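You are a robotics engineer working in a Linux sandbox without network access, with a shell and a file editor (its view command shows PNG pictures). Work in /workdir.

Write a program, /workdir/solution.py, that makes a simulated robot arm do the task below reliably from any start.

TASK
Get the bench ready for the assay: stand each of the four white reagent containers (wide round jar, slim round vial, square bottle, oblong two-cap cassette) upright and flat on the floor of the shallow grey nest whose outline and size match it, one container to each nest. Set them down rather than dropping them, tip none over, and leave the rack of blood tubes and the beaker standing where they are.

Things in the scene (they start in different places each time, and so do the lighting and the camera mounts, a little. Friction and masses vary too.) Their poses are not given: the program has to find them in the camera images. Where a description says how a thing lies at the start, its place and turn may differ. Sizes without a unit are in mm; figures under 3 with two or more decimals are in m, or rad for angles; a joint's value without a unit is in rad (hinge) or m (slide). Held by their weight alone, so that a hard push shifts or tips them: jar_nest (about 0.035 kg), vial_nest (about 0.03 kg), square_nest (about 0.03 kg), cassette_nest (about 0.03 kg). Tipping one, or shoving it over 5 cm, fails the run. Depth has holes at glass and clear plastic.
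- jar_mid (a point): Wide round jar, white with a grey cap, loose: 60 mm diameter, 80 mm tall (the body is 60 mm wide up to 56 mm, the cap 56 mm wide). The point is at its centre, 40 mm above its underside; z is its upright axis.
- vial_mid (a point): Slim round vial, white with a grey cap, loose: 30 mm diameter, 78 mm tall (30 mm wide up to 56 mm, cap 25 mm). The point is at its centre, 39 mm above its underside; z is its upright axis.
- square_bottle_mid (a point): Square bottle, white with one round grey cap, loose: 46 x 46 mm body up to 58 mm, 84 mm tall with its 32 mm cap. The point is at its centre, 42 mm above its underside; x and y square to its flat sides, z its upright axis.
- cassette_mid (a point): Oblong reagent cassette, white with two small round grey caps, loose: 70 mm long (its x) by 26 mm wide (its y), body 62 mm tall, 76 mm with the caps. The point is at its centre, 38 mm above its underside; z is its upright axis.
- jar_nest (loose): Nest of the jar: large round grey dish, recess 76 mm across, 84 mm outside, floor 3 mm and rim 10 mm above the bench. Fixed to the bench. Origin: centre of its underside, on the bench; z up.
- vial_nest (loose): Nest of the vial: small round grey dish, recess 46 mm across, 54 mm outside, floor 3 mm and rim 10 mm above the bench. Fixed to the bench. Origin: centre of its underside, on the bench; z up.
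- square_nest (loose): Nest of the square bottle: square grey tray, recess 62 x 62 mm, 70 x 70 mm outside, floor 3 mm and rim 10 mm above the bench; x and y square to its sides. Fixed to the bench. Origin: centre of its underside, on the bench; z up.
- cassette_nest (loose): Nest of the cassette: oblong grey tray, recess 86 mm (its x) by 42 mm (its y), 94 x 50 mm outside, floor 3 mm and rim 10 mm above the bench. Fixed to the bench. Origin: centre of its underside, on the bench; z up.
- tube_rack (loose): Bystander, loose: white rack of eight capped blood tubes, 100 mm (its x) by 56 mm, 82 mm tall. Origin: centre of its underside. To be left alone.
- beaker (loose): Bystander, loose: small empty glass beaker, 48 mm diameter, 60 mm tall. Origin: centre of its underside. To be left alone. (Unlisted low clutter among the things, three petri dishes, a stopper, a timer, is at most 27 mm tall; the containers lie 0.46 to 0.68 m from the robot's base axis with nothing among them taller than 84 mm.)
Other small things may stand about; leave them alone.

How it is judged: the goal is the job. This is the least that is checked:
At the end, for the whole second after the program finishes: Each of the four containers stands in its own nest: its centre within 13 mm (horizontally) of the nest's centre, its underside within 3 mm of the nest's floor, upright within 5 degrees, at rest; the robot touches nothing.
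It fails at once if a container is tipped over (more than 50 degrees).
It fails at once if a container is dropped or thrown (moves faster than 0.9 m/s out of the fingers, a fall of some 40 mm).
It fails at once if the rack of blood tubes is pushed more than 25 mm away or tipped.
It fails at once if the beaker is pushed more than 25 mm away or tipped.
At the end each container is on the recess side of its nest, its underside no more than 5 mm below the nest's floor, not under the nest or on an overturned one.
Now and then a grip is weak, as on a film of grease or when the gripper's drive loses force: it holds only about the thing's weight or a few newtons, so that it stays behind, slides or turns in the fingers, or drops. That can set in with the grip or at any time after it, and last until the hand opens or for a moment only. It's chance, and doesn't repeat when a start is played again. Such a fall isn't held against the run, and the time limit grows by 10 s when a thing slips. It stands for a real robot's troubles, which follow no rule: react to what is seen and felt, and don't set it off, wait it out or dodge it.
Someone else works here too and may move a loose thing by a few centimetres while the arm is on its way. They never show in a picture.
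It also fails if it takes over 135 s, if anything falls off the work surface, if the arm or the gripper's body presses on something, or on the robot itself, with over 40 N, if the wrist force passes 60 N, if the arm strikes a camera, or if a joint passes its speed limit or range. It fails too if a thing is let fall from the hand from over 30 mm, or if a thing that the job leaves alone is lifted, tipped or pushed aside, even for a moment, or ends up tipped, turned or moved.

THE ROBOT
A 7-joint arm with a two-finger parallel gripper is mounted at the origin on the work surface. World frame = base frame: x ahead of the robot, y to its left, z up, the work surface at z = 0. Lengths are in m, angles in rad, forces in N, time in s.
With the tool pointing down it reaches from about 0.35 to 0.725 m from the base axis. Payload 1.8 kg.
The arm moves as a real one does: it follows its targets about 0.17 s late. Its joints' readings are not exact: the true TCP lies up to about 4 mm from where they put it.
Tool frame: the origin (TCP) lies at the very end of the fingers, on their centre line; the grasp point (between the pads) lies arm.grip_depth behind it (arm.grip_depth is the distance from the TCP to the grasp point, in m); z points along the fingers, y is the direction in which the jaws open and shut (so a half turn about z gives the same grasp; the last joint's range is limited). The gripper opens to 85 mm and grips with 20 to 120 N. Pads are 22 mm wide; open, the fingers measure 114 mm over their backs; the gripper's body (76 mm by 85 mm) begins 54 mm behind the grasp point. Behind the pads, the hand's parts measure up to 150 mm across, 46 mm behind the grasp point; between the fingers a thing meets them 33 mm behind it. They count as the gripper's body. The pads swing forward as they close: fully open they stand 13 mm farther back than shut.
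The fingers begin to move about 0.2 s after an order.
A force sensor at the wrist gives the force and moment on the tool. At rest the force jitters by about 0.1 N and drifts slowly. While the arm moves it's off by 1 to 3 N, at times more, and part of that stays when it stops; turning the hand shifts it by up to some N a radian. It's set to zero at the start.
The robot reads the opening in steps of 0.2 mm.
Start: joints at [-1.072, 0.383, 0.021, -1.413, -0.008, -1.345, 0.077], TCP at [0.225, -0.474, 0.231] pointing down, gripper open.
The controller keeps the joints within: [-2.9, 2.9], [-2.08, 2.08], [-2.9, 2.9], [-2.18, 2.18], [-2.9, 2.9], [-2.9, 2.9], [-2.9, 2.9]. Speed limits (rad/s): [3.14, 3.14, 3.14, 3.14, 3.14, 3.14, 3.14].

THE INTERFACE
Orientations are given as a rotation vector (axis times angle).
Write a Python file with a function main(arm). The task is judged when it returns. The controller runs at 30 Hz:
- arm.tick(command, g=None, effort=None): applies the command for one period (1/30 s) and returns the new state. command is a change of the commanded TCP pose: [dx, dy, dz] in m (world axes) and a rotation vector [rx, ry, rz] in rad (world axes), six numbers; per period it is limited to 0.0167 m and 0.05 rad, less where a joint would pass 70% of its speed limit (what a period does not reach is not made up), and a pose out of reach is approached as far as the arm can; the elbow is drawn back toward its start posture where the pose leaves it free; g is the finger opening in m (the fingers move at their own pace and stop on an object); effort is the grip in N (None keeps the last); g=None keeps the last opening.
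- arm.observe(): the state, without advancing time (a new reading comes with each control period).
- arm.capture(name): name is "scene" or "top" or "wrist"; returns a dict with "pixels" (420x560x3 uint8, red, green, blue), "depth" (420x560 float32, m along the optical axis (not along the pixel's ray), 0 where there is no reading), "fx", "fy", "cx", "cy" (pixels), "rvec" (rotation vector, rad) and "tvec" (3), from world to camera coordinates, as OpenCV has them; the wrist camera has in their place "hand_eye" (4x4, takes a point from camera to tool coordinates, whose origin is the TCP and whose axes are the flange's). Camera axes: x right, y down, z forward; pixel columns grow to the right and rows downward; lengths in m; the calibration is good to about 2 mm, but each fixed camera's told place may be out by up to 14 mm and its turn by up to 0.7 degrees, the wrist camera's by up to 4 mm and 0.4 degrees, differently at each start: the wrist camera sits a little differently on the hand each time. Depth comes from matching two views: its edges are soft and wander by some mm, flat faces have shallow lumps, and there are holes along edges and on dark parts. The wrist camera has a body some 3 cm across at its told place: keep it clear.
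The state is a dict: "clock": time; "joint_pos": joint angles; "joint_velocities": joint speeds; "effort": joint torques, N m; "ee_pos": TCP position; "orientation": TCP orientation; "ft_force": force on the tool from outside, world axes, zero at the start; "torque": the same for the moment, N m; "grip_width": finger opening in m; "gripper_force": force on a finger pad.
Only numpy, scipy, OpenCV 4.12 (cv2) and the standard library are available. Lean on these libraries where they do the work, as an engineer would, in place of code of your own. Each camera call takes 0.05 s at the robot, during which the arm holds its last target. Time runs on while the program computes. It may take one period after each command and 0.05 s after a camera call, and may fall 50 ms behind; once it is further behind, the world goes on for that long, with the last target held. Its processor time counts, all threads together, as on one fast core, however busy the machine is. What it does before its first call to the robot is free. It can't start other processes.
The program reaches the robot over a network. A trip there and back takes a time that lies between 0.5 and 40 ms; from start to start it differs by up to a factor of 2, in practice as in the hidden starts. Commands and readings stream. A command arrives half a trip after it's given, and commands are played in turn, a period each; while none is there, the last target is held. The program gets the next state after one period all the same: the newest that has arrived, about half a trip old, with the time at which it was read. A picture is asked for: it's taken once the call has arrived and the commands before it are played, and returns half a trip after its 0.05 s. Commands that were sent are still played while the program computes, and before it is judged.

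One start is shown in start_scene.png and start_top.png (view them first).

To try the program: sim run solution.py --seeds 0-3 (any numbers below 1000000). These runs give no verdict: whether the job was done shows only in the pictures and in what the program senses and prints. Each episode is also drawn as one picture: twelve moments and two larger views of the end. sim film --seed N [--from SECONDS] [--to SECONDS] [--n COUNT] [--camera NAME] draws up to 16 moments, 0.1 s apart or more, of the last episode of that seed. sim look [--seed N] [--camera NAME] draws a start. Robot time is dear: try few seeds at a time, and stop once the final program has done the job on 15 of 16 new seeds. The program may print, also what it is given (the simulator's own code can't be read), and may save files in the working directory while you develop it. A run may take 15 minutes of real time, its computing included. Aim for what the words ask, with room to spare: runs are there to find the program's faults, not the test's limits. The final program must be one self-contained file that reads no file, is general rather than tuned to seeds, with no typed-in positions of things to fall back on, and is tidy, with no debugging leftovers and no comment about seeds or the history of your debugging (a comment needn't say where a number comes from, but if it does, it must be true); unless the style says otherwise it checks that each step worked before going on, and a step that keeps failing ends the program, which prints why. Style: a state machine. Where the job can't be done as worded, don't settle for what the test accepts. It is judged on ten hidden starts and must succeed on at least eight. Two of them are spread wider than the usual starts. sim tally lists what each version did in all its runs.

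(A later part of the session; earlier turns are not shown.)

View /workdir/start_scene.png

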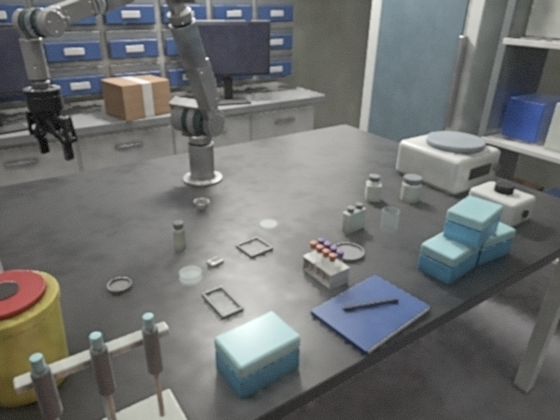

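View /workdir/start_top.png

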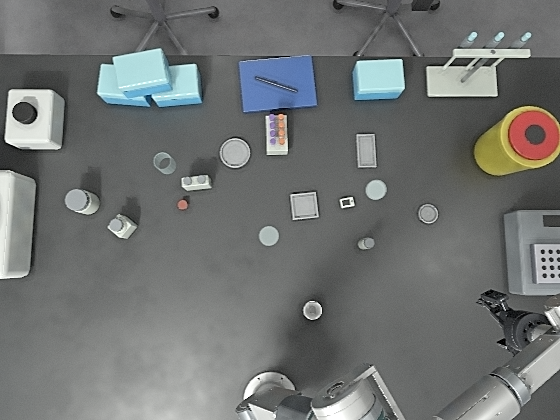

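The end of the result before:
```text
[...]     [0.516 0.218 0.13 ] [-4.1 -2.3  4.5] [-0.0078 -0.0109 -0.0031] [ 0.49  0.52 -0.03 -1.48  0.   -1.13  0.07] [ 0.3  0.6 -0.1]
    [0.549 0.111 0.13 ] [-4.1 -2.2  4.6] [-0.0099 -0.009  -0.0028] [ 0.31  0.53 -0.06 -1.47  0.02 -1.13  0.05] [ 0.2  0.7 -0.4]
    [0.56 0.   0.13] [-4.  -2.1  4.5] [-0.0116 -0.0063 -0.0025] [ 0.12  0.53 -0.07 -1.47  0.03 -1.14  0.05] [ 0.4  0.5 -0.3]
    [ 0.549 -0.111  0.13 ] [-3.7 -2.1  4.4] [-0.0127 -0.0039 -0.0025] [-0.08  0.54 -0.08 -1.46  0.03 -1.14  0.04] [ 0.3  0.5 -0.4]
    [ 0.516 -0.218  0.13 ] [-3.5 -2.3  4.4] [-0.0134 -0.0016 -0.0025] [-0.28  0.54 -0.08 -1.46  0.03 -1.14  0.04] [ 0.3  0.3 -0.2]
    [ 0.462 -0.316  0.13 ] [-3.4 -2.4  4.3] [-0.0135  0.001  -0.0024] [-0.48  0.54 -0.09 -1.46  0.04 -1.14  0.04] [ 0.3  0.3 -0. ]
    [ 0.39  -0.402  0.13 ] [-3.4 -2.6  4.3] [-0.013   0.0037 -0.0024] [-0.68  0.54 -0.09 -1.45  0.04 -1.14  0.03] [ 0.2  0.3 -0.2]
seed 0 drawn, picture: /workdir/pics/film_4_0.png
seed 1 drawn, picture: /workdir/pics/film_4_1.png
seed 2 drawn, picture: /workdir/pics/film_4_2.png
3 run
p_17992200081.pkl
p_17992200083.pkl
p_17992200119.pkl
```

```bash
cd /workdir; cat > viz.py <<'E'
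import cv2,numpy as np,pickle,glob,sys
from scipy.spatial.transform import Rotation as Rot
def pose(c,s=None):
    if 'hand_eye' in c:
        T=np.eye(4);T[:3,:3]=Rot.from_rotvec(s['orientation']).as_matrix();T[:3,3]=s['ee_pos'];return T@c['hand_eye']
    T=np.eye(4);T[:3,:3]=Rot.from_rotvec(c['rvec']).as_matrix();T[:3,3]=c['tvec'];return np.linalg.inv(T)
def cloud(c,T):
    v,u=np.mgrid[:420,:560];z=c['depth']
    P=np.dstack([(u-c['cx'])/c['fx']*z,(v-c['cy'])/c['fy']*z,z]);return P@T[:3,:3].T+T[:3,3]
def col(z,ok,lo,hi):
    v=cv2.applyColorMap(np.clip((z-lo)/(hi-lo)*255,0,255).astype('u1'),cv2.COLORMAP_TURBO);v[~ok]=0;return v
def plane(P,ok):
    Q=P[ok][::7];m=np.abs(Q[:,2]-np.median(Q[:,2]))<0.02
    for t in (0.008,0.004,0.003,0.002):
        A=np.c_[Q[:,:2],np.ones(len(Q))];k=np.linalg.lstsq(A[m],Q[m,2],rcond=None)[0];r=Q[:,2]-A@k;m=np.abs(r)<t
    return k,r[np.abs(r)<0.006].std()
if __name__=='__main__':
  fs=sorted(glob.glob('data/p_*'))
  o=[]
  for f in fs:
    d=pickle.load(open(f,'rb'))
    c=d['top'][0];P=cloud(c,pose(c));ok=c['depth']>0;k,sd=plane(P,ok);print('top',k,sd,np.std((d['top'][0]['depth']-d['top'][1]['depth'])[200:300,200:300].clip(-.01,.01)))
    h=P[...,2]-P[...,:2]@k[:2]-k[2]
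    o.append(cv2.resize(np.hstack([c['pixels'][100:300,70:490,::-1],col(h,ok,-.005,.02)[100:300,70:490]]),None,fx=2.2,fy=2.2))
    for s,c in d['w']:
        P=cloud(c,pose(c,s));ok=c['depth']>0;k,sd=plane(P,ok);print(np.round(k,4),round(sd,4), round(k[:2]@s['ee_pos'][:2]+k[2],4))
  cv2.imwrite('m.png',np.vstack(o))
  d=pickle.load(open(fs[0],'rb'));o=[]
  for i in (1,2,4,8,10,12):
    s,c=d['w'][i];P=cloud(c,pose(c,s));ok=c['depth']>0;k,sd=plane(P,ok);h=P[...,2]-P[...,:2]@k[:2]-k[2]
    o.append(np.hstack([c['pixels'][...,::-1],col(h,ok,-.003,.013),col(h,ok,0,.09)]))
  cv2.imwrite('m2.png',np.vstack(o[:3]));cv2.imwrite('m3.png',np.vstack(o[3:]))
E
python3 viz.py
```

View /workdir/m.png

View /workdir/m2.png

View /workdir/m3.png

```text
top [-0.00284495  0.01040459 -0.00181868] 0.002558180799729356 0.0033559778
[0.0003 0.0034 0.0017] 0.0009 0.0005
[-0.0003  0.0031  0.0015] 0.001 0.0006
[-0.0009  0.0031  0.0014] 0.0012 0.0007
[-0.0021  0.0023  0.0016] 0.0012 0.0006
[-0.0027  0.0008  0.0017] 0.0011 0.0006
[-0.0034 -0.0002  0.0019] 0.001 0.0006
[-0.0035 -0.0005  0.0022] 0.0009 0.0007
[-0.0038  0.0004  0.0023] 0.001 0.0007
[-0.0023  0.0007  0.0018] 0.0012 0.0008
[-0.0019  0.0024  0.0015] 0.0012 0.0008
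[-0.0009  0.0032  0.0013] 0.0012 0.0008
[-0.0008  0.0026  0.0014] 0.0011 0.0007
[-0.0002  0.0033  0.0015] 0.0011 0.0007
[0.0006 0.0041 0.0017] 0.001 0.0007
[0.0004 0.0036 0.0019] 0.0008 0.0006
top [-0.00261138  0.00219193  0.00315099] 0.002529000130983065 0.0034703722
[0.0035 0.0059 0.0026] 0.0009 0.0016
[0.0017 0.0068 0.0025] 0.0011 0.0016
[-0.0001  0.0069  0.0023] 0.0012 0.0017
[-0.0023  0.006   0.0024] 0.0012 0.0017
[-0.004   0.0043  0.0025] 0.0012 0.0017
[-0.0057  0.0032  0.0025] 0.001 0.0016
[-0.0057  0.003   0.0026] 0.0009 0.0016
[-0.0052  0.0045  0.0026] 0.001 0.0016
[-0.004   0.0041  0.0029] 0.0012 0.0017
[-0.0021  0.0054  0.0023] 0.0012 0.0017
[-0.0009  0.0071  0.0022] 0.0013 0.0017
[-0.0004  0.0076  0.0027] 0.0012 0.0016
[0.0009 0.0074 0.0028] 0.0011 0.0016
[0.0024 0.0068 0.0026] 0.0009 0.0015
[0.0037 0.0061 0.0025] 0.0008 0.0015
top [0.00483077 0.00249991 0.00556427] 0.0025930977863549633 0.0033759018
[-0.001  -0.0012  0.0015] 0.001 0.0016
[-0.001  -0.0021  0.0015] 0.001 0.0016
[-0.0004 -0.0026  0.0016] 0.0011 0.0016
[ 0.     -0.0021  0.0017] 0.0011 0.0016
[ 0.001  -0.0019  0.0016] 0.0011 0.0016
[ 0.002  -0.002   0.0016] 0.0011 0.0016
[ 0.0022 -0.0025  0.0014] 0.0011 0.0013
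[ 0.0015 -0.0019  0.0012] 0.0012 0.0013
[ 0.0003 -0.0017  0.0014] 0.0011 0.0012
[-0.0003 -0.0017  0.0015] 0.0011 0.0012
[-0.0008 -0.0016  0.0015] 0.0009 0.0011
[-0.0003 -0.0031  0.001 ] 0.0011 0.0012
[-0.0002 -0.0026  0.0007] 0.0011 0.0012
[-0.0004 -0.0014  0.0009] 0.0011 0.0012
[-0.0012 -0.001   0.0012] 0.0008 0.0011
```

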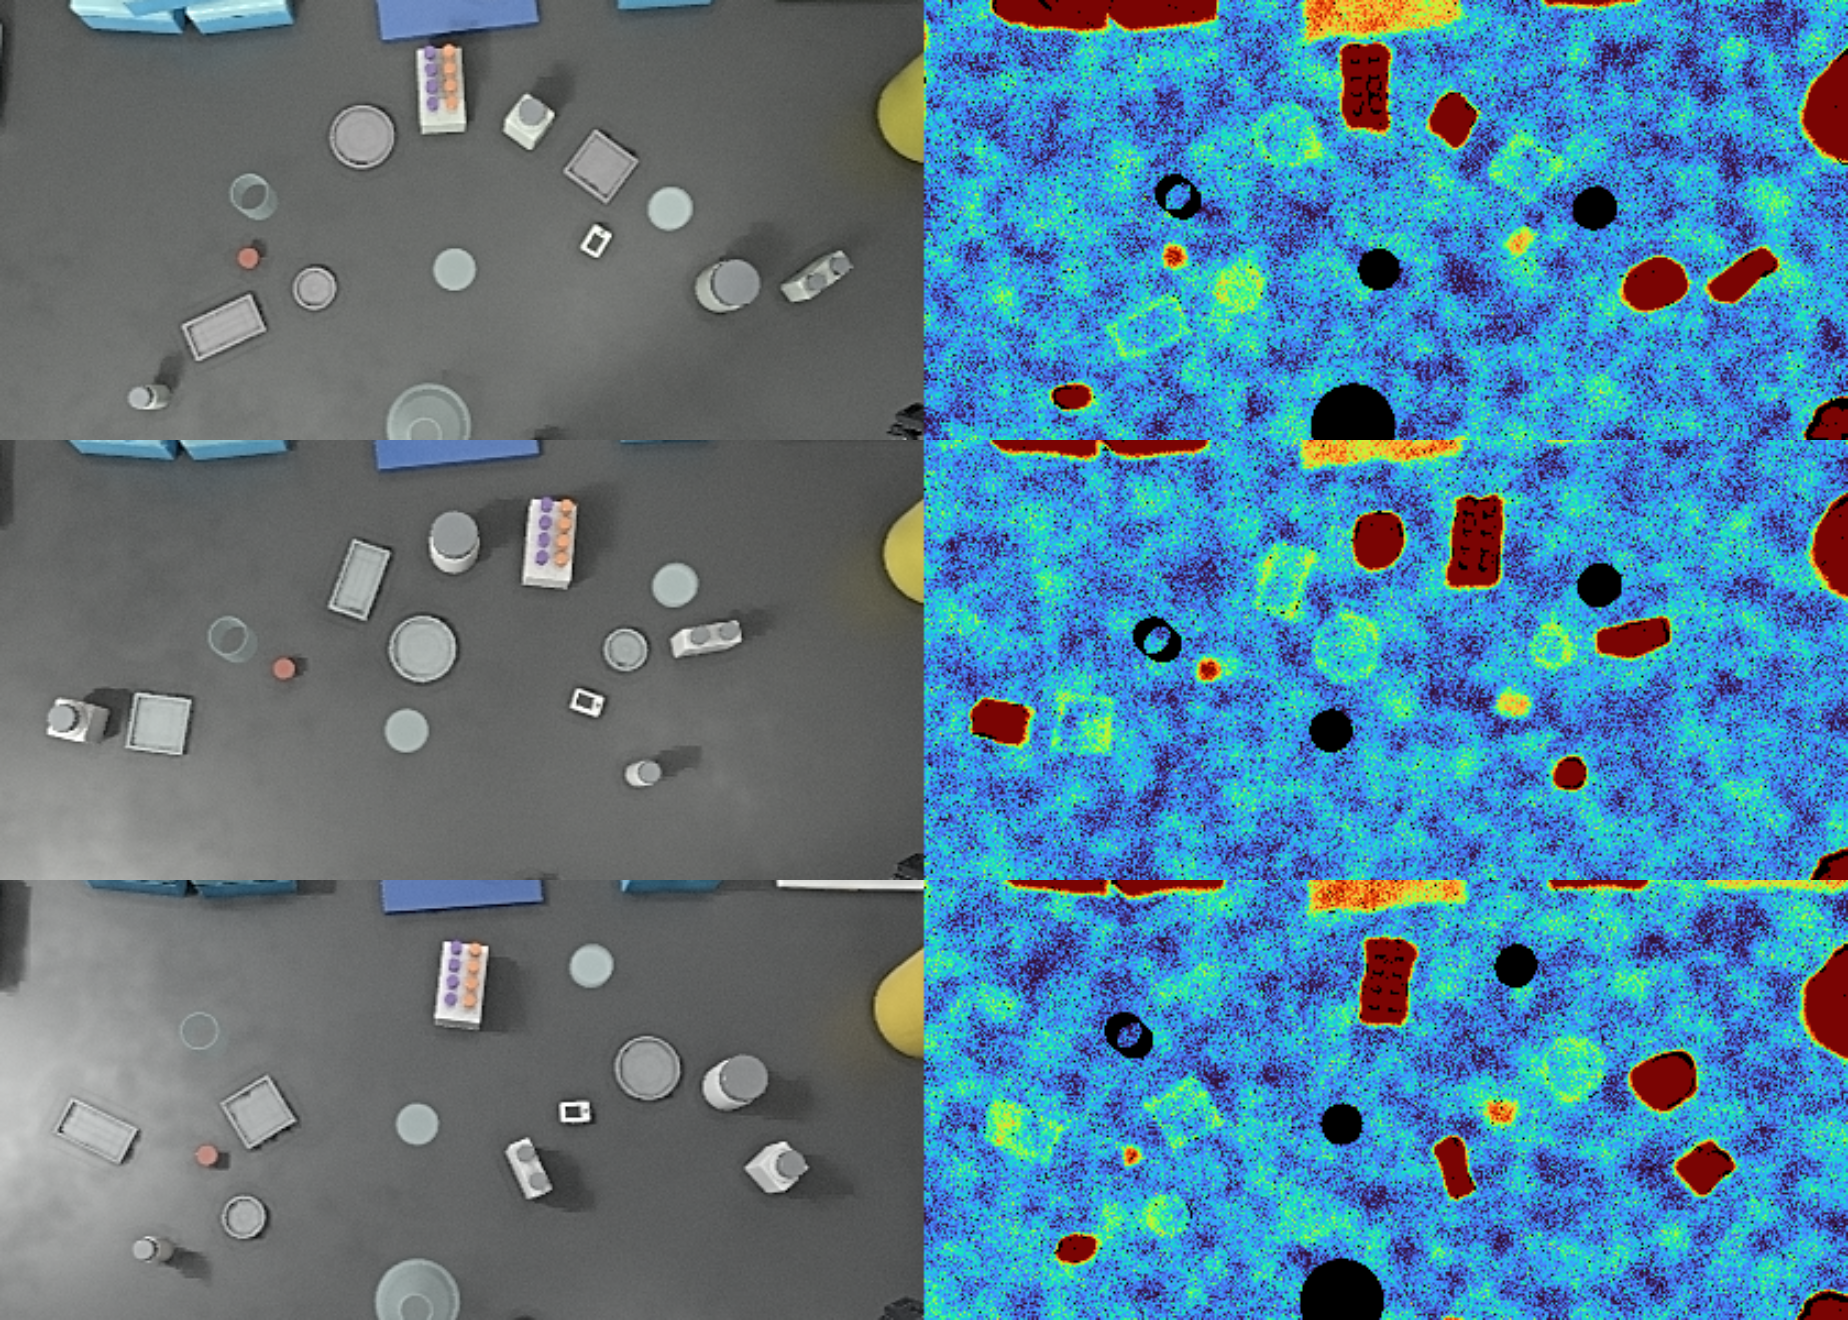

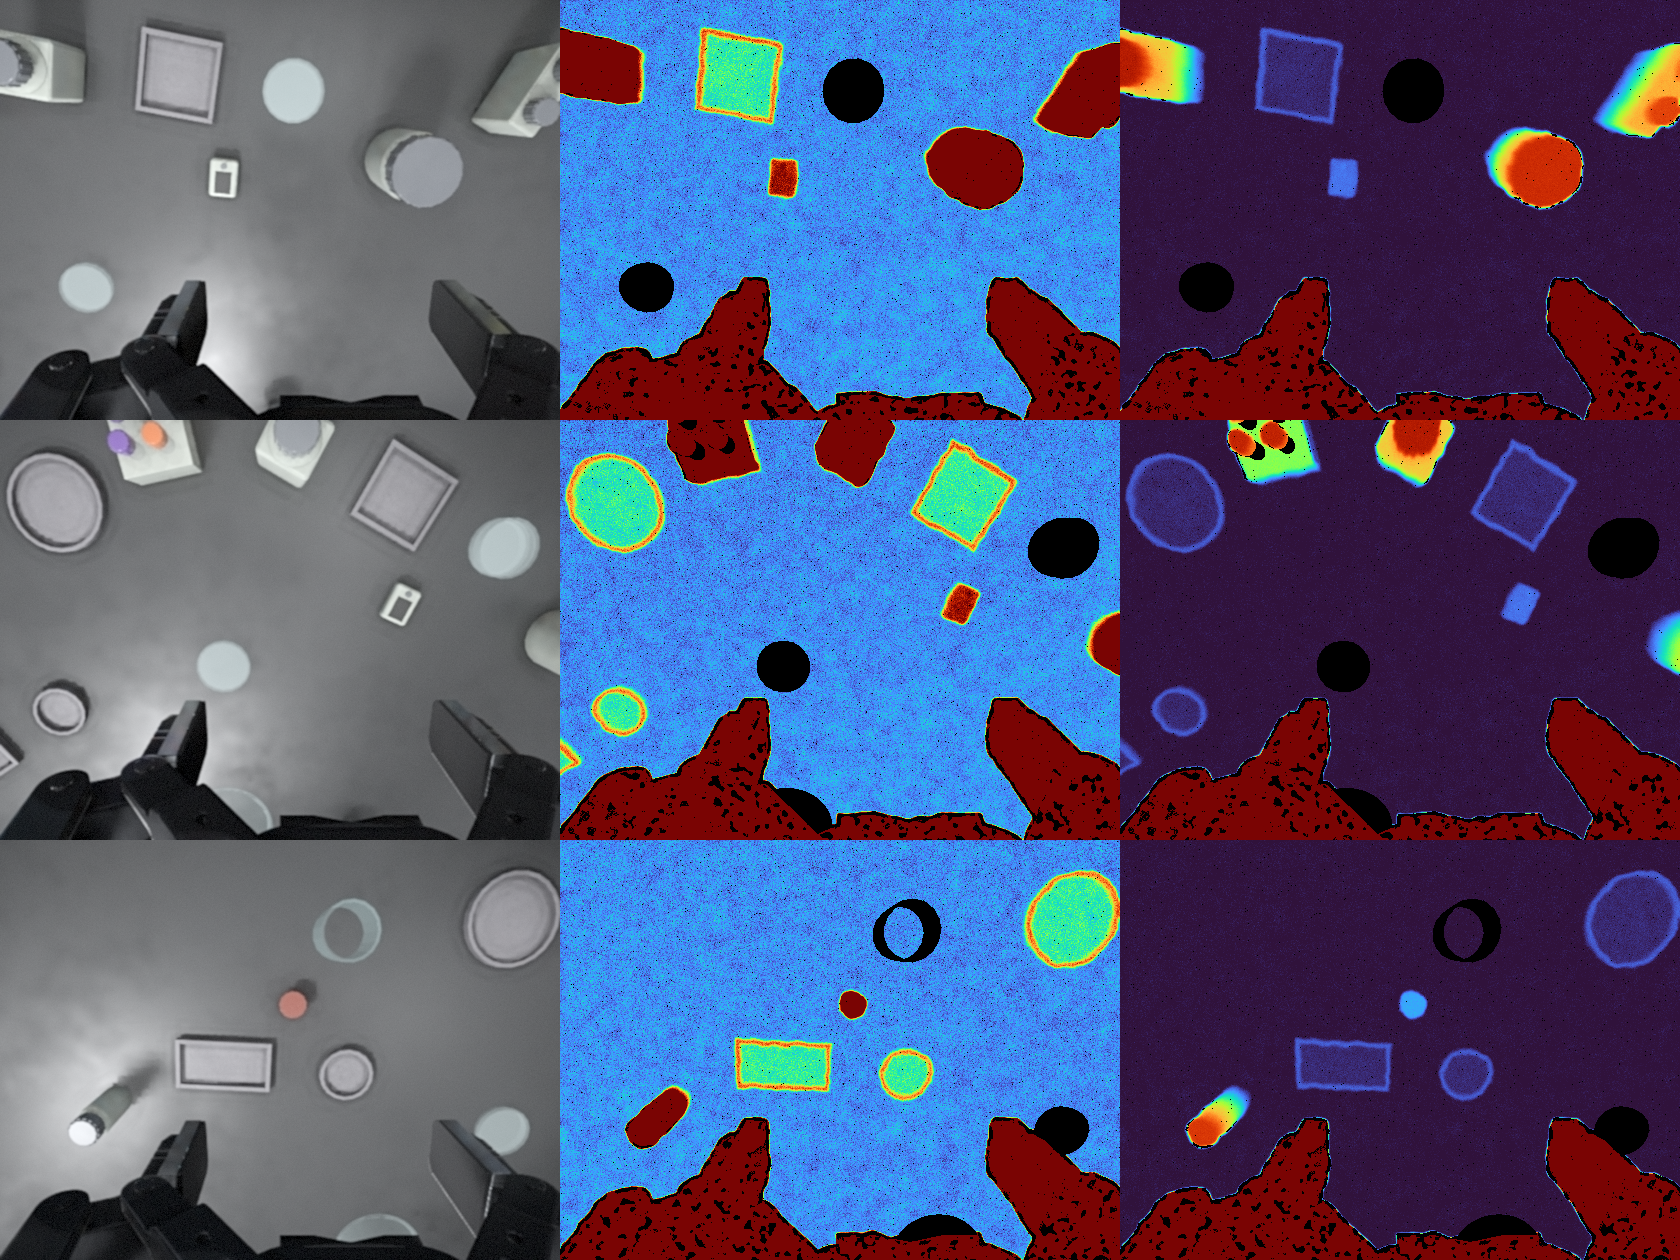

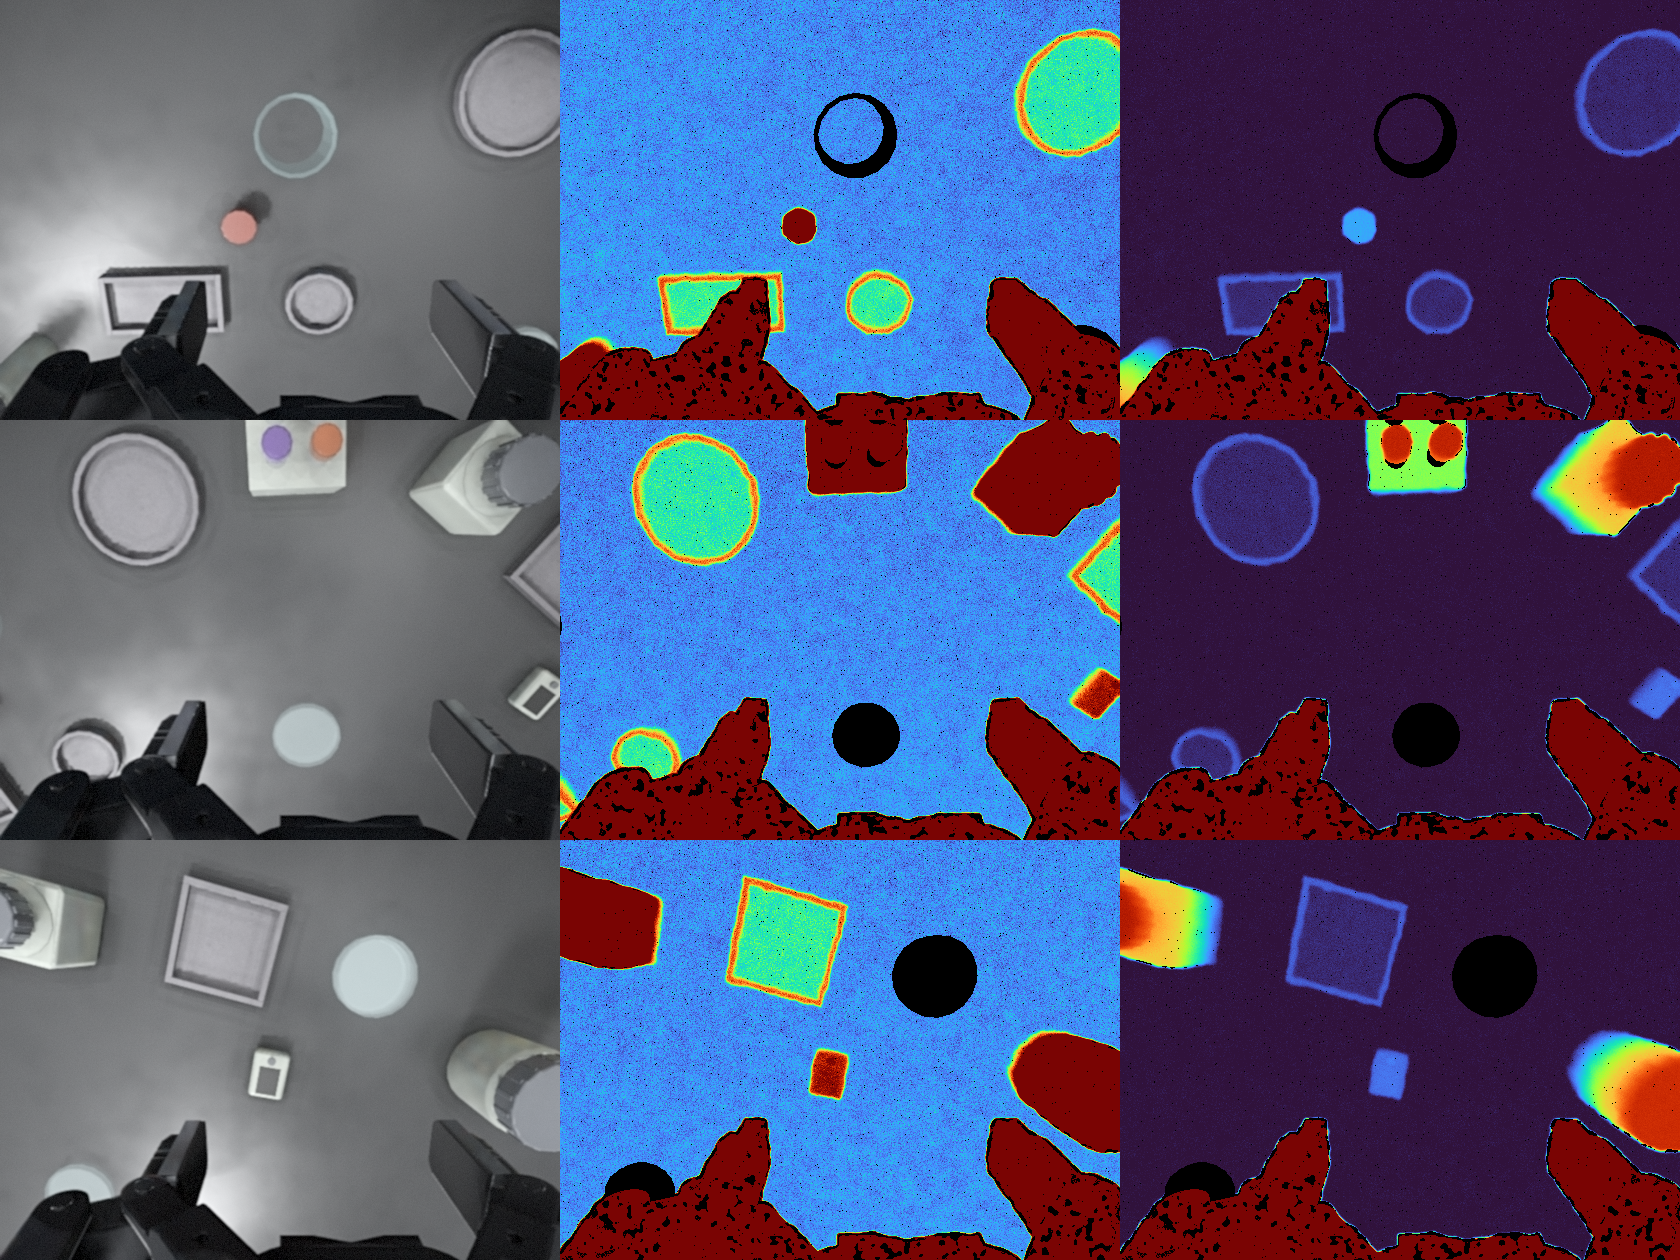

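```bash
cd /workdir; cat > t1.py <<'E'
from viz import *
o=[]
for f in sorted(glob.glob('data/p_*')):
    d=pickle.load(open(f,'rb'))
    print(d['w'][0][1]['hand_eye'][:3,3], d['w'][0][1]['fx'],d['w'][0][1]['cx'],d['w'][0][1]['cy'])
    im=np.zeros((500,1500,3),'u1')
    for s,c in d['w'][:6]:
        P=cloud(c,c['hand_eye'])[c['depth']>0];P=P[P[:,2]<0.01]*1e3
        r=[]
        for sg in (-1,1):
            Q=P[(P[:,1]*sg>30)&(P[:,1]*sg<52)&(P[:,2]>-45)]
            F=Q[(np.abs(Q[:,0])<6)&(Q[:,2]<-22)&(Q[:,2]>-40)]
            r+=[np.median(F[:,1]) if len(F) else 0,len(F),np.percentile(Q[:,2],99),*np.percentile(Q[:,0],[2,98])]
        print(np.round(r,1),s['grip_width'])
        for x,y,z in P[::2]:
            cv2.circle(im,(int(400+y*5),int(450+z*5)),0,(255,255,255))
            if z>-45:cv2.circle(im,(int(1150+y*5),int(250-x*5)),0,(255,255,255))
    for y in(-42.6,42.6):
        cv2.line(im,(int(400+y*5),0),(int(400+y*5),500),(0,0,255));cv2.line(im,(int(1150+y*5),0),(int(1150+y*5),500),(0,0,255))
    cv2.line(im,(0,450-65),(800,450-65),(0,0,255))
    for x in(-11,11):cv2.line(im,(800,250+x*5),(1500,250+x*5),(0,0,255))
    o.append(im)
cv2.imwrite('m.png',np.vstack(o))
# ortho maps
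o=[]
for f in sorted(glob.glob('data/p_*')):
    d=pickle.load(open(f,'rb'));H=np.zeros((420,1100))
    for s,c in d['w'][:6]:
        P=cloud(c,pose(c,s))[c['depth']>0];P=P[P[:,2]<0.1]*1e3
        i=(780-P[:,0]).astype(int).clip(0,419);j=(550-P[:,1]).astype(int).clip(0,1099)
        np.maximum.at(H,(i,j),P[:,2])
    o.append(col(H,H>-1,0,90))
cv2.imwrite('m2.png',cv2.resize(np.vstack(o),None,fx=1.5,fy=1.5))
E
python3 t1.py
```

View /workdir/m.png

View /workdir/m2.png

```text
[ 0.07111543 -0.01832025 -0.14253741] 375.39797818439916 276.7403664098664 213.4188452139262
[-45.1 388.   -5.6 -18.7  10.2  40.5 856.   -8.3 -14.6  10.3] 0.085337
[-45.  369.   -2.2 -17.3  10.   40.5 827.   -7.7 -14.7  10.2] 0.085337
[-4.50e+01  3.42e+02 -2.00e-01 -1.57e+01  1.01e+01  4.05e+01  8.52e+02
 -7.30e+00 -1.62e+01  1.02e+01] 0.085337
[-44.9 308.   -4.5 -16.8  10.1  40.5 883.   -5.8 -15.2  10.2] 0.085337
[-45.  350.   -4.7 -17.6  10.1  40.5 858.   -7.5 -16.1  10.3] 0.085337
[-45.  409.   -2.5 -16.2  10.1  40.6 868.   -7.3 -15.   10.3] 0.085337
[ 0.07111543 -0.01832002 -0.1425382 ] 375.39797818439916 276.7403664098664 213.4188452139262
[-4.13e+01  4.16e+02 -6.00e-01 -1.60e+01  9.50e+00  4.45e+01  9.92e+02
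 -1.02e+01 -1.52e+01  9.60e+00] 0.085337
[-41.4 488.   -2.1 -13.2   9.6  44.4 982.  -10.4 -15.9   9.5] 0.085337
[-4.14e+01  3.73e+02 -4.00e-01 -1.77e+01  9.70e+00  4.44e+01  9.82e+02
 -9.90e+00 -1.49e+01  9.60e+00] 0.085337
[ -41.2  395.     3.2  -16.2    9.6   44.5 1015.   -10.4  -14.8    9.5] 0.085337
[-41.3 446.    2.2 -17.5   9.6  44.3 821.  -14.9 -15.2   9.6] 0.085337
[-41.3 439.    3.3 -14.7   9.6  44.4 916.  -10.7 -15.5   9.6] 0.085337
[ 0.07111632 -0.0183213  -0.14253609] 375.39797818439916 276.7403664098664 213.4188452139262
[-41.9 401.   -5.8 -14.9   9.3  43.4 915.   -9.3 -16.3   8.8] 0.085337
[-42.  456.   -2.7 -16.5   9.2  43.4 906.   -7.3 -17.    8.8] 0.085337
[-4.19e+01  4.84e+02 -4.00e-01 -1.45e+01  9.30e+00  4.33e+01  7.98e+02
 -1.01e+01 -1.68e+01  8.80e+00] 0.085337
[-42.  486.   -3.4 -16.7   9.1  43.4 921.   -9.  -17.2   8.8] 0.085337
[-4.19e+01  4.80e+02 -6.00e-01 -1.96e+01  9.30e+00  4.34e+01  9.45e+02
 -8.40e+00 -1.60e+01  8.80e+00] 0.085337
[-42.  486.   -4.7 -17.2   9.2  43.4 905.   -9.5 -16.6   8.8] 0.085337
```

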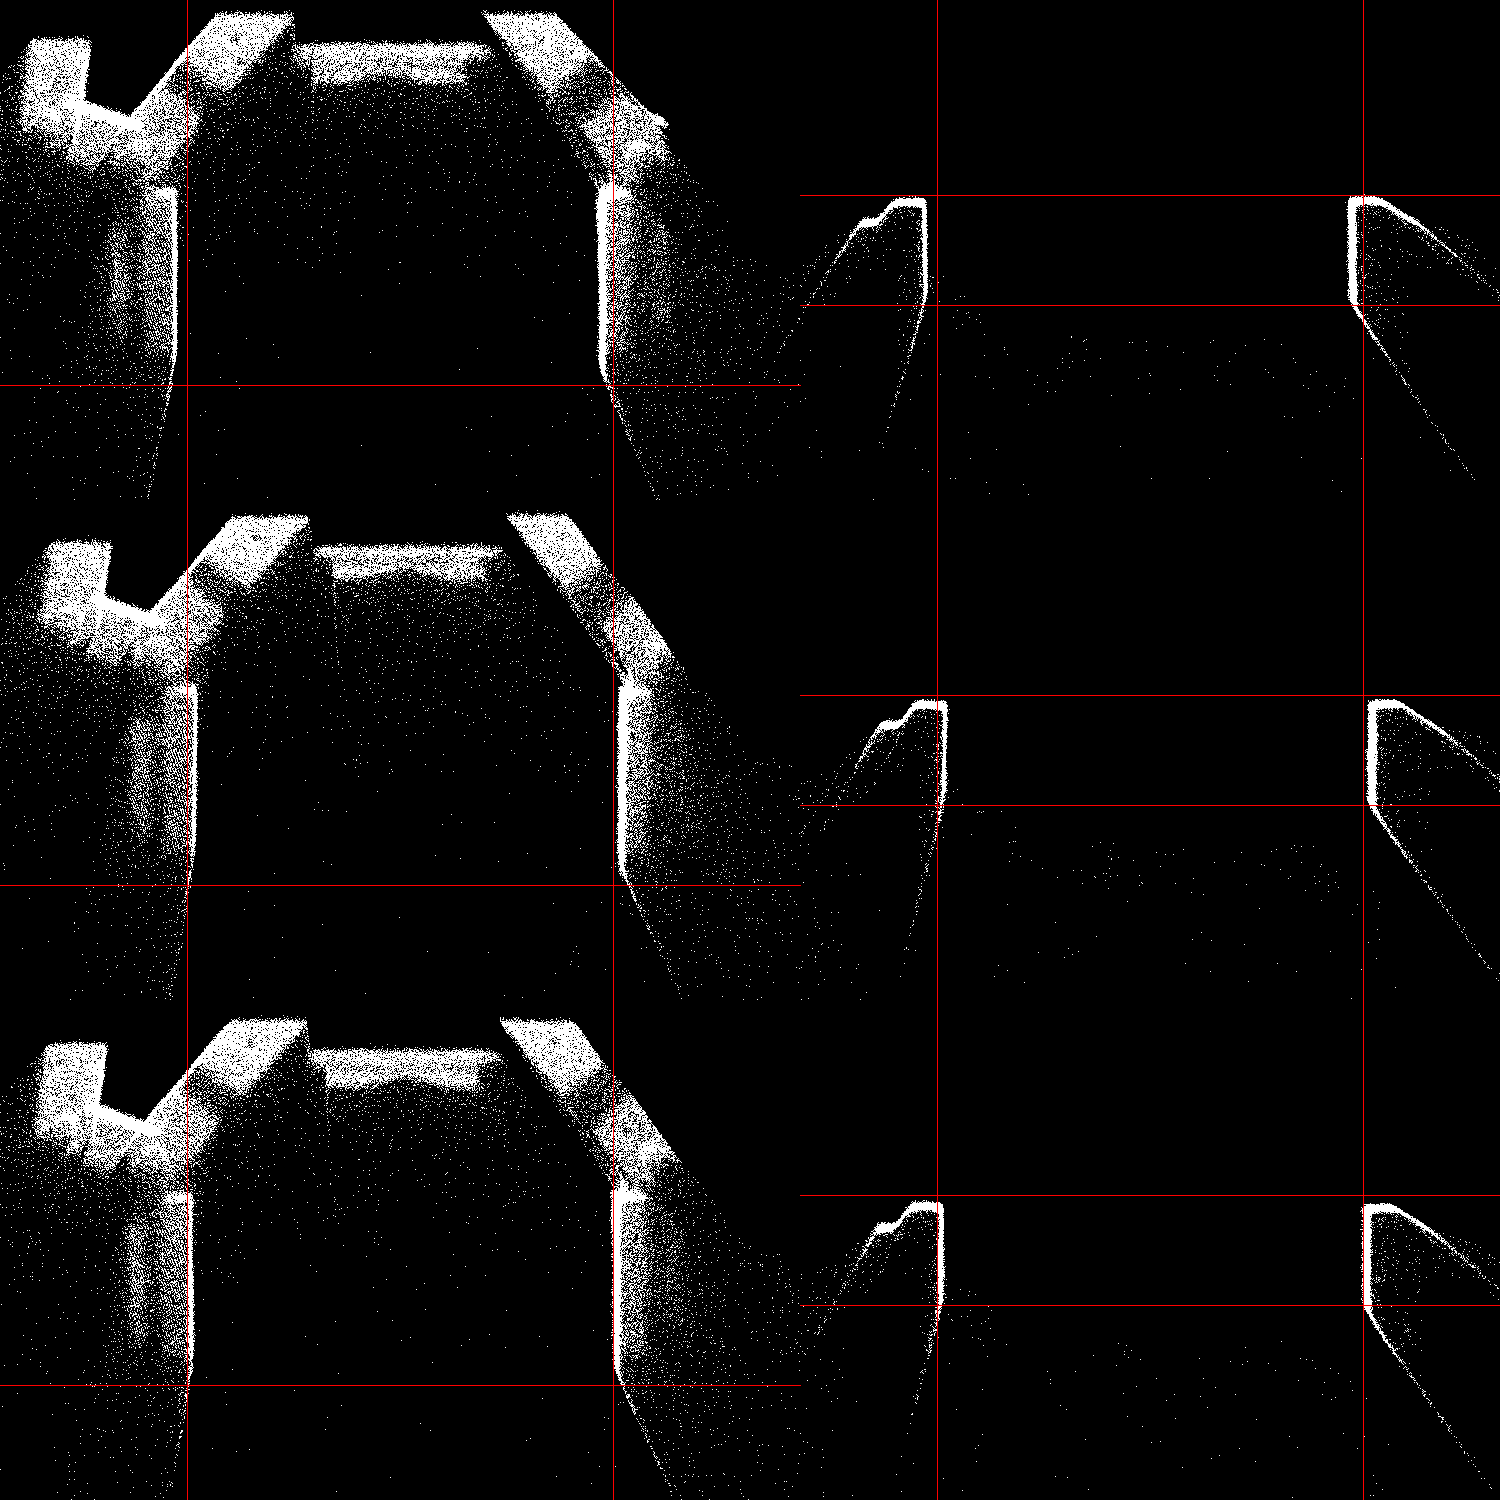

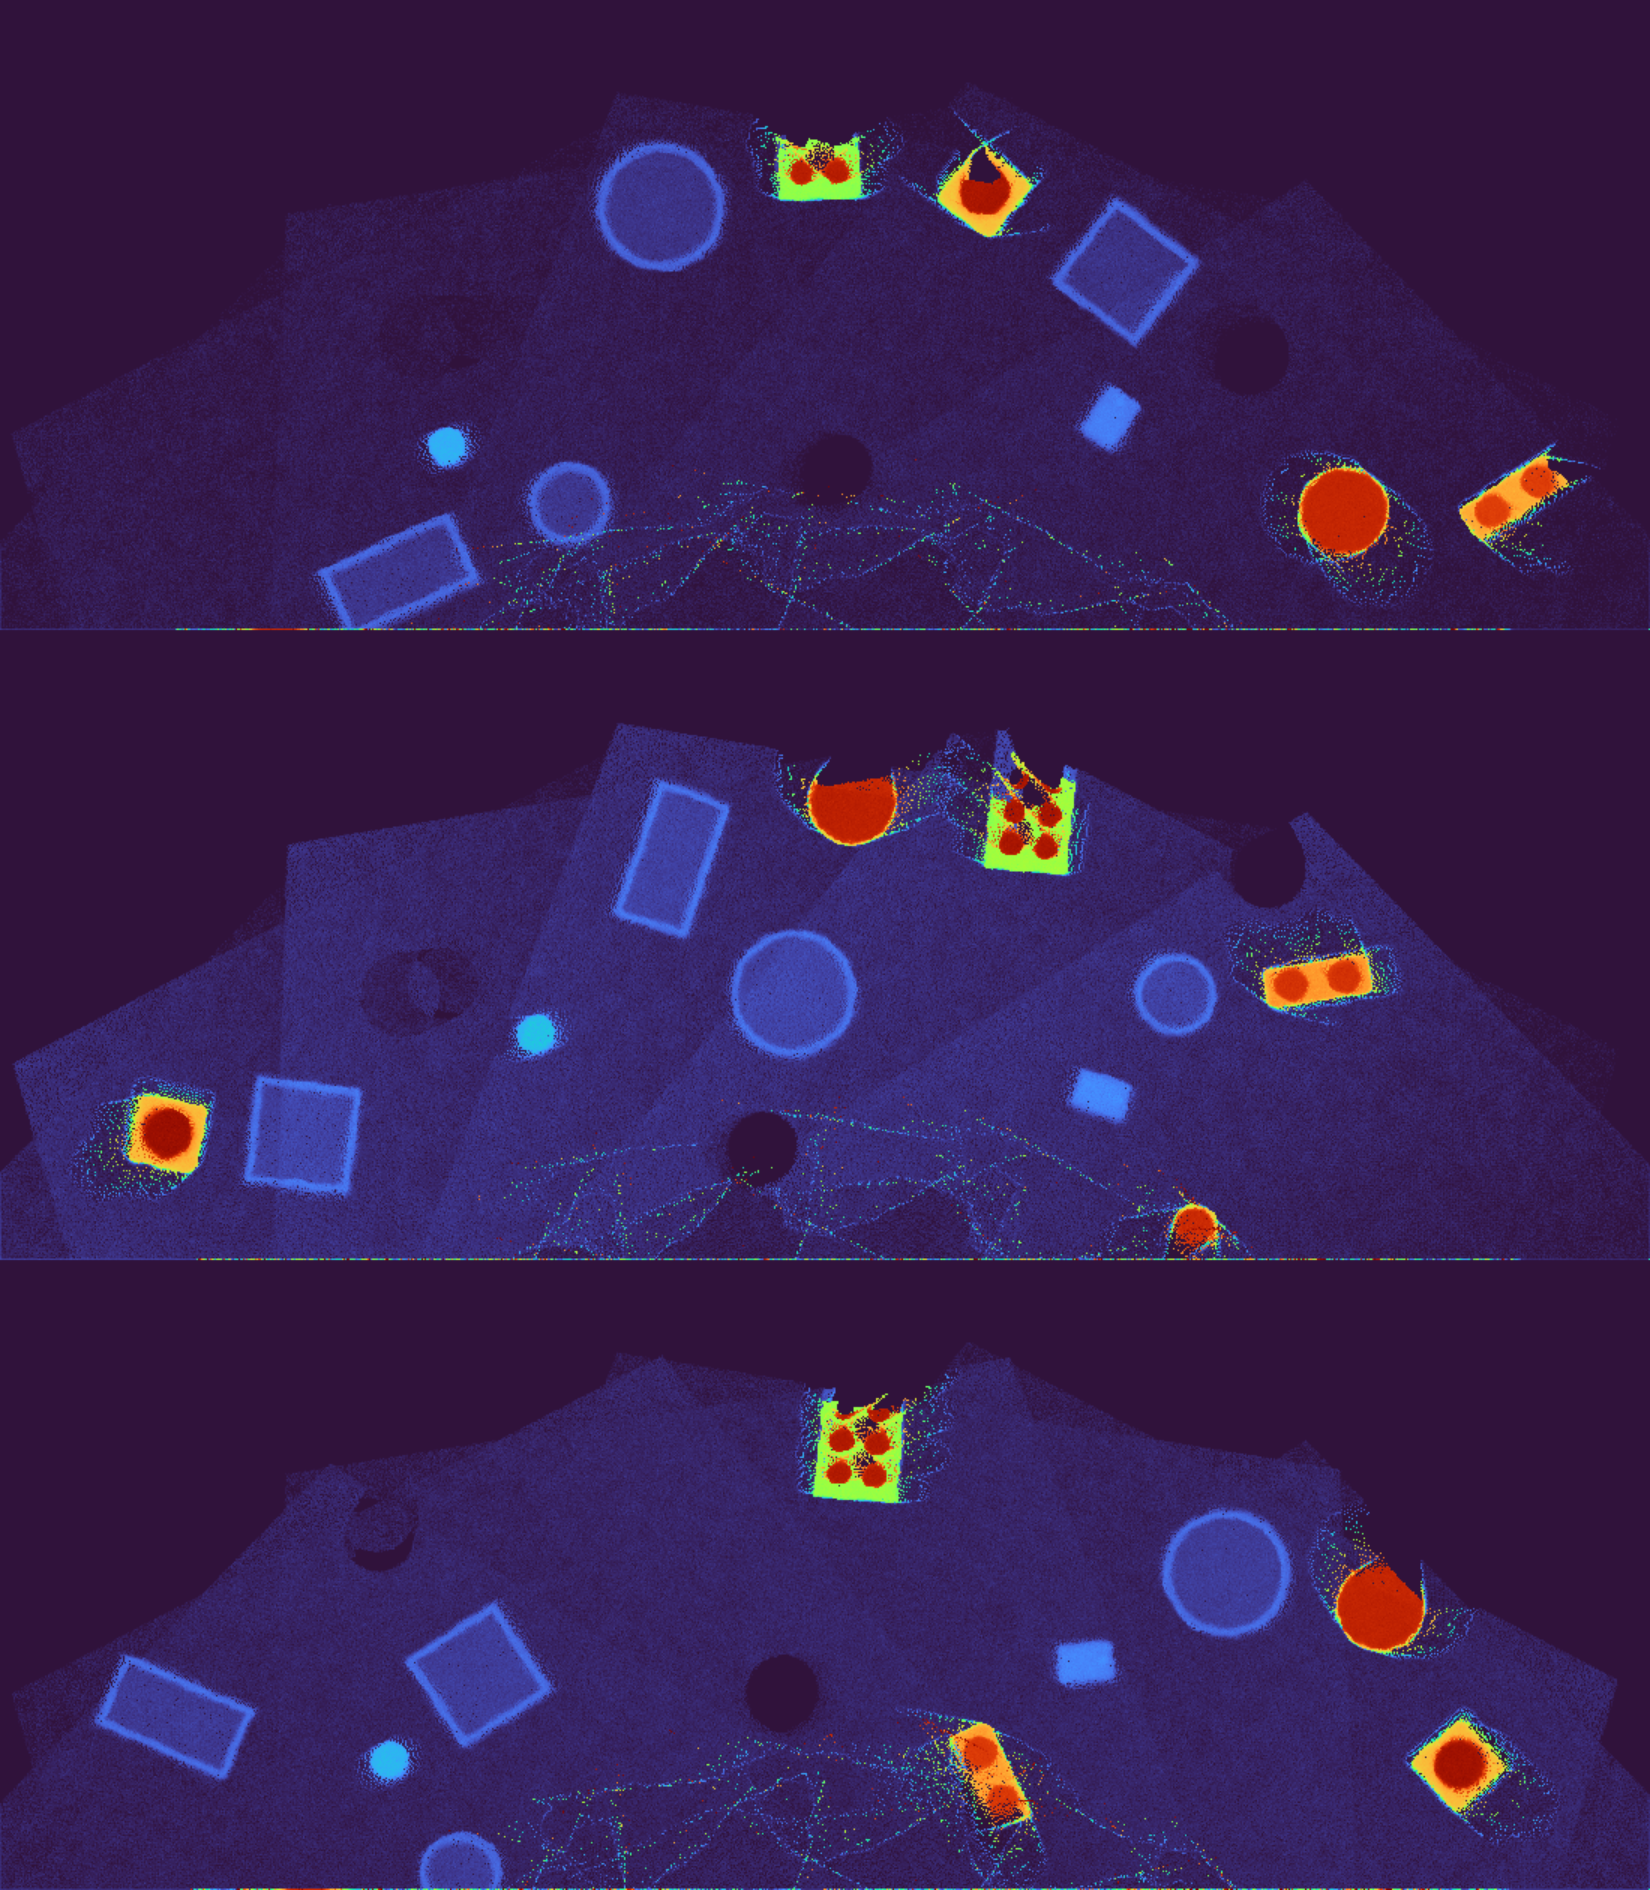

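```bash
cd /workdir; cat > t2.py <<'E'
from viz import *
np.set_printoptions(suppress=True,linewidth=160)
d=pickle.load(open(sorted(glob.glob('data/p_*'))[0],'rb'))
L=d['log'];e=L[-1][1]['ee_pos']-L[-1][0]
for P,s in L[40:95]: print(round(s['clock'],3),np.round(P*1e3,1),np.round((s['ee_pos']-e)*1e3,1),np.round(s['ft_force'],2),np.abs(s['joint_velocities']).max().round(3))
E
python3 t2.py; sim tally
```

```text
1.575 [ 369.3 -380.2  220. ] [ 367.9 -379.6  220.4] [ 0.68  0.9  -0.59] 0.042
1.608 [ 369.3 -380.2  220. ] [ 368.3 -379.4  220.4] [ 0.66  1.1  -0.63] 0.035
1.642 [ 369.3 -380.2  220. ] [ 368.5 -379.5  220.4] [ 0.74  1.04 -0.44] 0.039
1.675 [ 369.3 -380.2  220. ] [ 368.3 -379.9  220.4] [ 0.33  0.67 -0.33] 0.047
1.708 [ 369.3 -380.2  220. ] [ 368.  -380.3  220.5] [ 0.41  0.29 -0.43] 0.047
1.742 [ 369.3 -380.2  220. ] [ 367.9 -380.4  220.5] [ 0.42  0.41 -0.32] 0.045
1.775 [ 369.3 -380.2  220. ] [ 367.9 -380.4  220.5] [ 0.5   0.59 -0.33] 0.04
1.808 [ 369.3 -380.2  220. ] [ 367.9 -380.5  220.4] [ 0.48  0.64 -0.25] 0.039
1.842 [ 369.3 -380.2  220. ] [ 367.8 -380.6  220.5] [ 0.42  0.49 -0.13] 0.039
1.875 [ 369.3 -380.2  220. ] [ 368.  -380.6  220.5] [ 0.6   0.5  -0.17] 0.036
1.908 [ 369.3 -380.2  220. ] [ 368.1 -380.5  220.5] [ 0.65  0.51 -0.16] 0.036
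1.942 [ 369.3 -380.2  220. ] [ 368.1 -380.4  220.5] [ 0.78  0.6  -0.3 ] 0.032
1.975 [ 369.3 -380.2  220. ] [ 368.2 -380.4  220.5] [ 0.58  0.49 -0.24] 0.035
2.008 [ 369.3 -380.2  220. ] [ 368.2 -380.4  220.5] [ 0.65  0.44 -0.34] 0.035
2.092 [ 369.5 -379.9  220. ] [ 368.3 -380.3  220.5] [ 0.59  0.5  -0.31] 0.026
2.125 [ 370.3 -378.8  220. ] [ 368.4 -380.3  220.5] [ 0.57  0.51 -0.24] 0.025
2.158 [ 371.5 -377.2  220. ] [ 368.4 -380.3  220.5] [ 0.58  0.42 -0.37] 0.023
2.192 [ 373.1 -375.   220. ] [ 368.5 -380.1  220.5] [ 0.57  0.67 -0.36] 0.019
2.225 [ 375.2 -372.3  220. ] [ 368.7 -379.9  220.5] [ 0.87  0.63 -0.28] 0.019
2.258 [ 377.6 -369.   220. ] [ 368.9 -379.8  220.5] [ 0.77  0.69 -0.27] 0.019
2.292 [ 380.3 -365.3  220. ] [ 369.2 -379.7  220.5] [ 0.77  0.29 -0.32] 0.126
2.325 [ 383.4 -361.2  220. ] [ 369.4 -379.3  220.7] [-0.03 -0.21  0.29] 0.14
2.358 [ 386.7 -356.7  220. ] [ 370.9 -377.7  220.8] [0.32 0.2  0.35] 0.16
2.392 [ 390.3 -351.9  220. ] [ 372.5 -375.6  220.6] [0.6  0.17 0.04] 0.193
2.425 [ 394.1 -346.8  220. ] [ 374.3 -372.9  220.5] [-0.42 -0.94 -0.26] 0.211
2.458 [ 398.1 -341.5  220. ] [ 377.3 -368.8  220.4] [-0.4  -0.78 -0.19] 0.238
2.492 [ 402.2 -335.9  220. ] [ 381.8 -363.   220.2] [ 0.68  0.52 -0.31] 0.27
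2.525 [ 406.5 -330.2  220. ] [ 386.5 -356.8  220. ] [-0.01  1.3   0.51] 0.279
2.558 [ 410.8 -324.4  220. ] [ 391.2 -350.7  220. ] [ 0.26  0.87 -1.32] 0.297
2.592 [ 415.2 -318.4  220. ] [ 396.5 -344.   220.1] [ 0.36  1.01 -0.11] 0.306
2.625 [ 419.7 -312.5  220. ] [ 402.5 -336.6  219.9] [1.23 1.33 0.69] 0.367
2.658 [ 424.1 -306.5  220. ] [ 407.8 -329.9  219.9] [1.38 1.1  0.93] 0.409
2.692 [ 428.5 -300.6  220. ] [ 412.4 -323.8  220.1] [ 0.37 -0.33  0.4 ] 0.354
2.725 [ 432.9 -294.7  220. ] [ 417.6 -316.9  220.2] [1.66 0.17 0.61] 0.319
2.758 [ 437.2 -289.   220. ] [ 421.7 -311.2  220.2] [0.26 0.73 0.98] 0.34
2.792 [ 441.3 -283.5  220. ] [ 425.4 -306.2  220.3] [0.45 0.3  0.91] 0.317
2.825 [ 445.3 -278.1  220. ] [ 429.4 -300.7  220.4] [0.37 0.22 0.37] 0.308
2.858 [ 449.1 -273.   220. ] [ 433.5 -295.   220.3] [ 1.27  0.96 -0.79] 0.314
2.892 [ 452.6 -268.2  220. ] [ 437.6 -289.3  220.3] [ 0.3   1.15 -0.11] 0.319
2.925 [ 456.  -263.7  220. ] [ 441.7 -283.7  220.3] [0.3  0.36 0.12] 0.317
2.958 [ 459.  -259.6  220. ] [ 445.7 -278.   220.3] [-0.39  0.26 -0.27] 0.319
2.992 [ 461.8 -255.9  220. ] [ 449.5 -272.3  220.3] [ 0.06  0.53 -0.56] 0.299
3.025 [ 464.2 -252.7  220. ] [ 453.2 -266.7  220.3] [ 1.35  0.78 -0.28] 0.266
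3.058 [ 466.2 -249.9  220. ] [ 456.2 -262.1  220.2] [ 0.92  0.91 -1.  ] 0.252
3.092 [ 467.9 -247.7  220. ] [ 458.3 -258.7  220.3] [ 0.89  1.15 -1.2 ] 0.219
3.125 [ 469.1 -246.1  220. ] [ 460.  -255.7  220.6] [0.86 0.5  0.16] 0.199
3.158 [ 469.9 -245.1  220. ] [ 461.4 -252.9  220.7] [ 1.18  0.51 -0.11] 0.178
3.192 [ 470.1 -244.7  220. ] [ 462.8 -250.1  220.8] [ 1.16  0.89 -0.87] 0.158
3.225 [ 470.1 -244.7  220. ] [ 464.3 -247.7  220.8] [ 1.43  1.42 -0.76] 0.136
3.258 [ 470.1 -244.7  220. ] [ 465.7 -246.1  220.8] [ 1.3   1.53 -0.67] 0.108
3.292 [ 470.1 -244.7  220. ] [ 466.9 -245.2  220.8] [ 1.17  1.33 -0.6 ] 0.082
3.325 [ 470.1 -244.7  220. ] [ 467.8 -244.6  220.8] [ 0.71  0.95 -0.36] 0.07
3.358 [ 470.1 -244.7  220. ] [ 468.5 -244.   220.8] [ 0.47  1.04 -0.37] 0.06
3.392 [ 470.1 -244.7  220. ] [ 468.8 -243.7  220.7] [ 0.91  1.04 -0.32] 0.052
3.425 [ 470.1 -244.7  220. ] [ 468.9 -244.   220.7] [ 1.13  1.15 -0.2 ] 0.062
version 1, probe.py: 1 runs, on seeds 0; peak wrist force 1 N, highest fall 0 mm, largest shift of a thing to be left alone 0 mm
version 2, probe.py: 3 runs, on seeds 0-2; peak wrist force 2 N, highest fall 0 mm, largest shift of a thing to be left alone 0 mm
The program as it stands hasn't run.
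```

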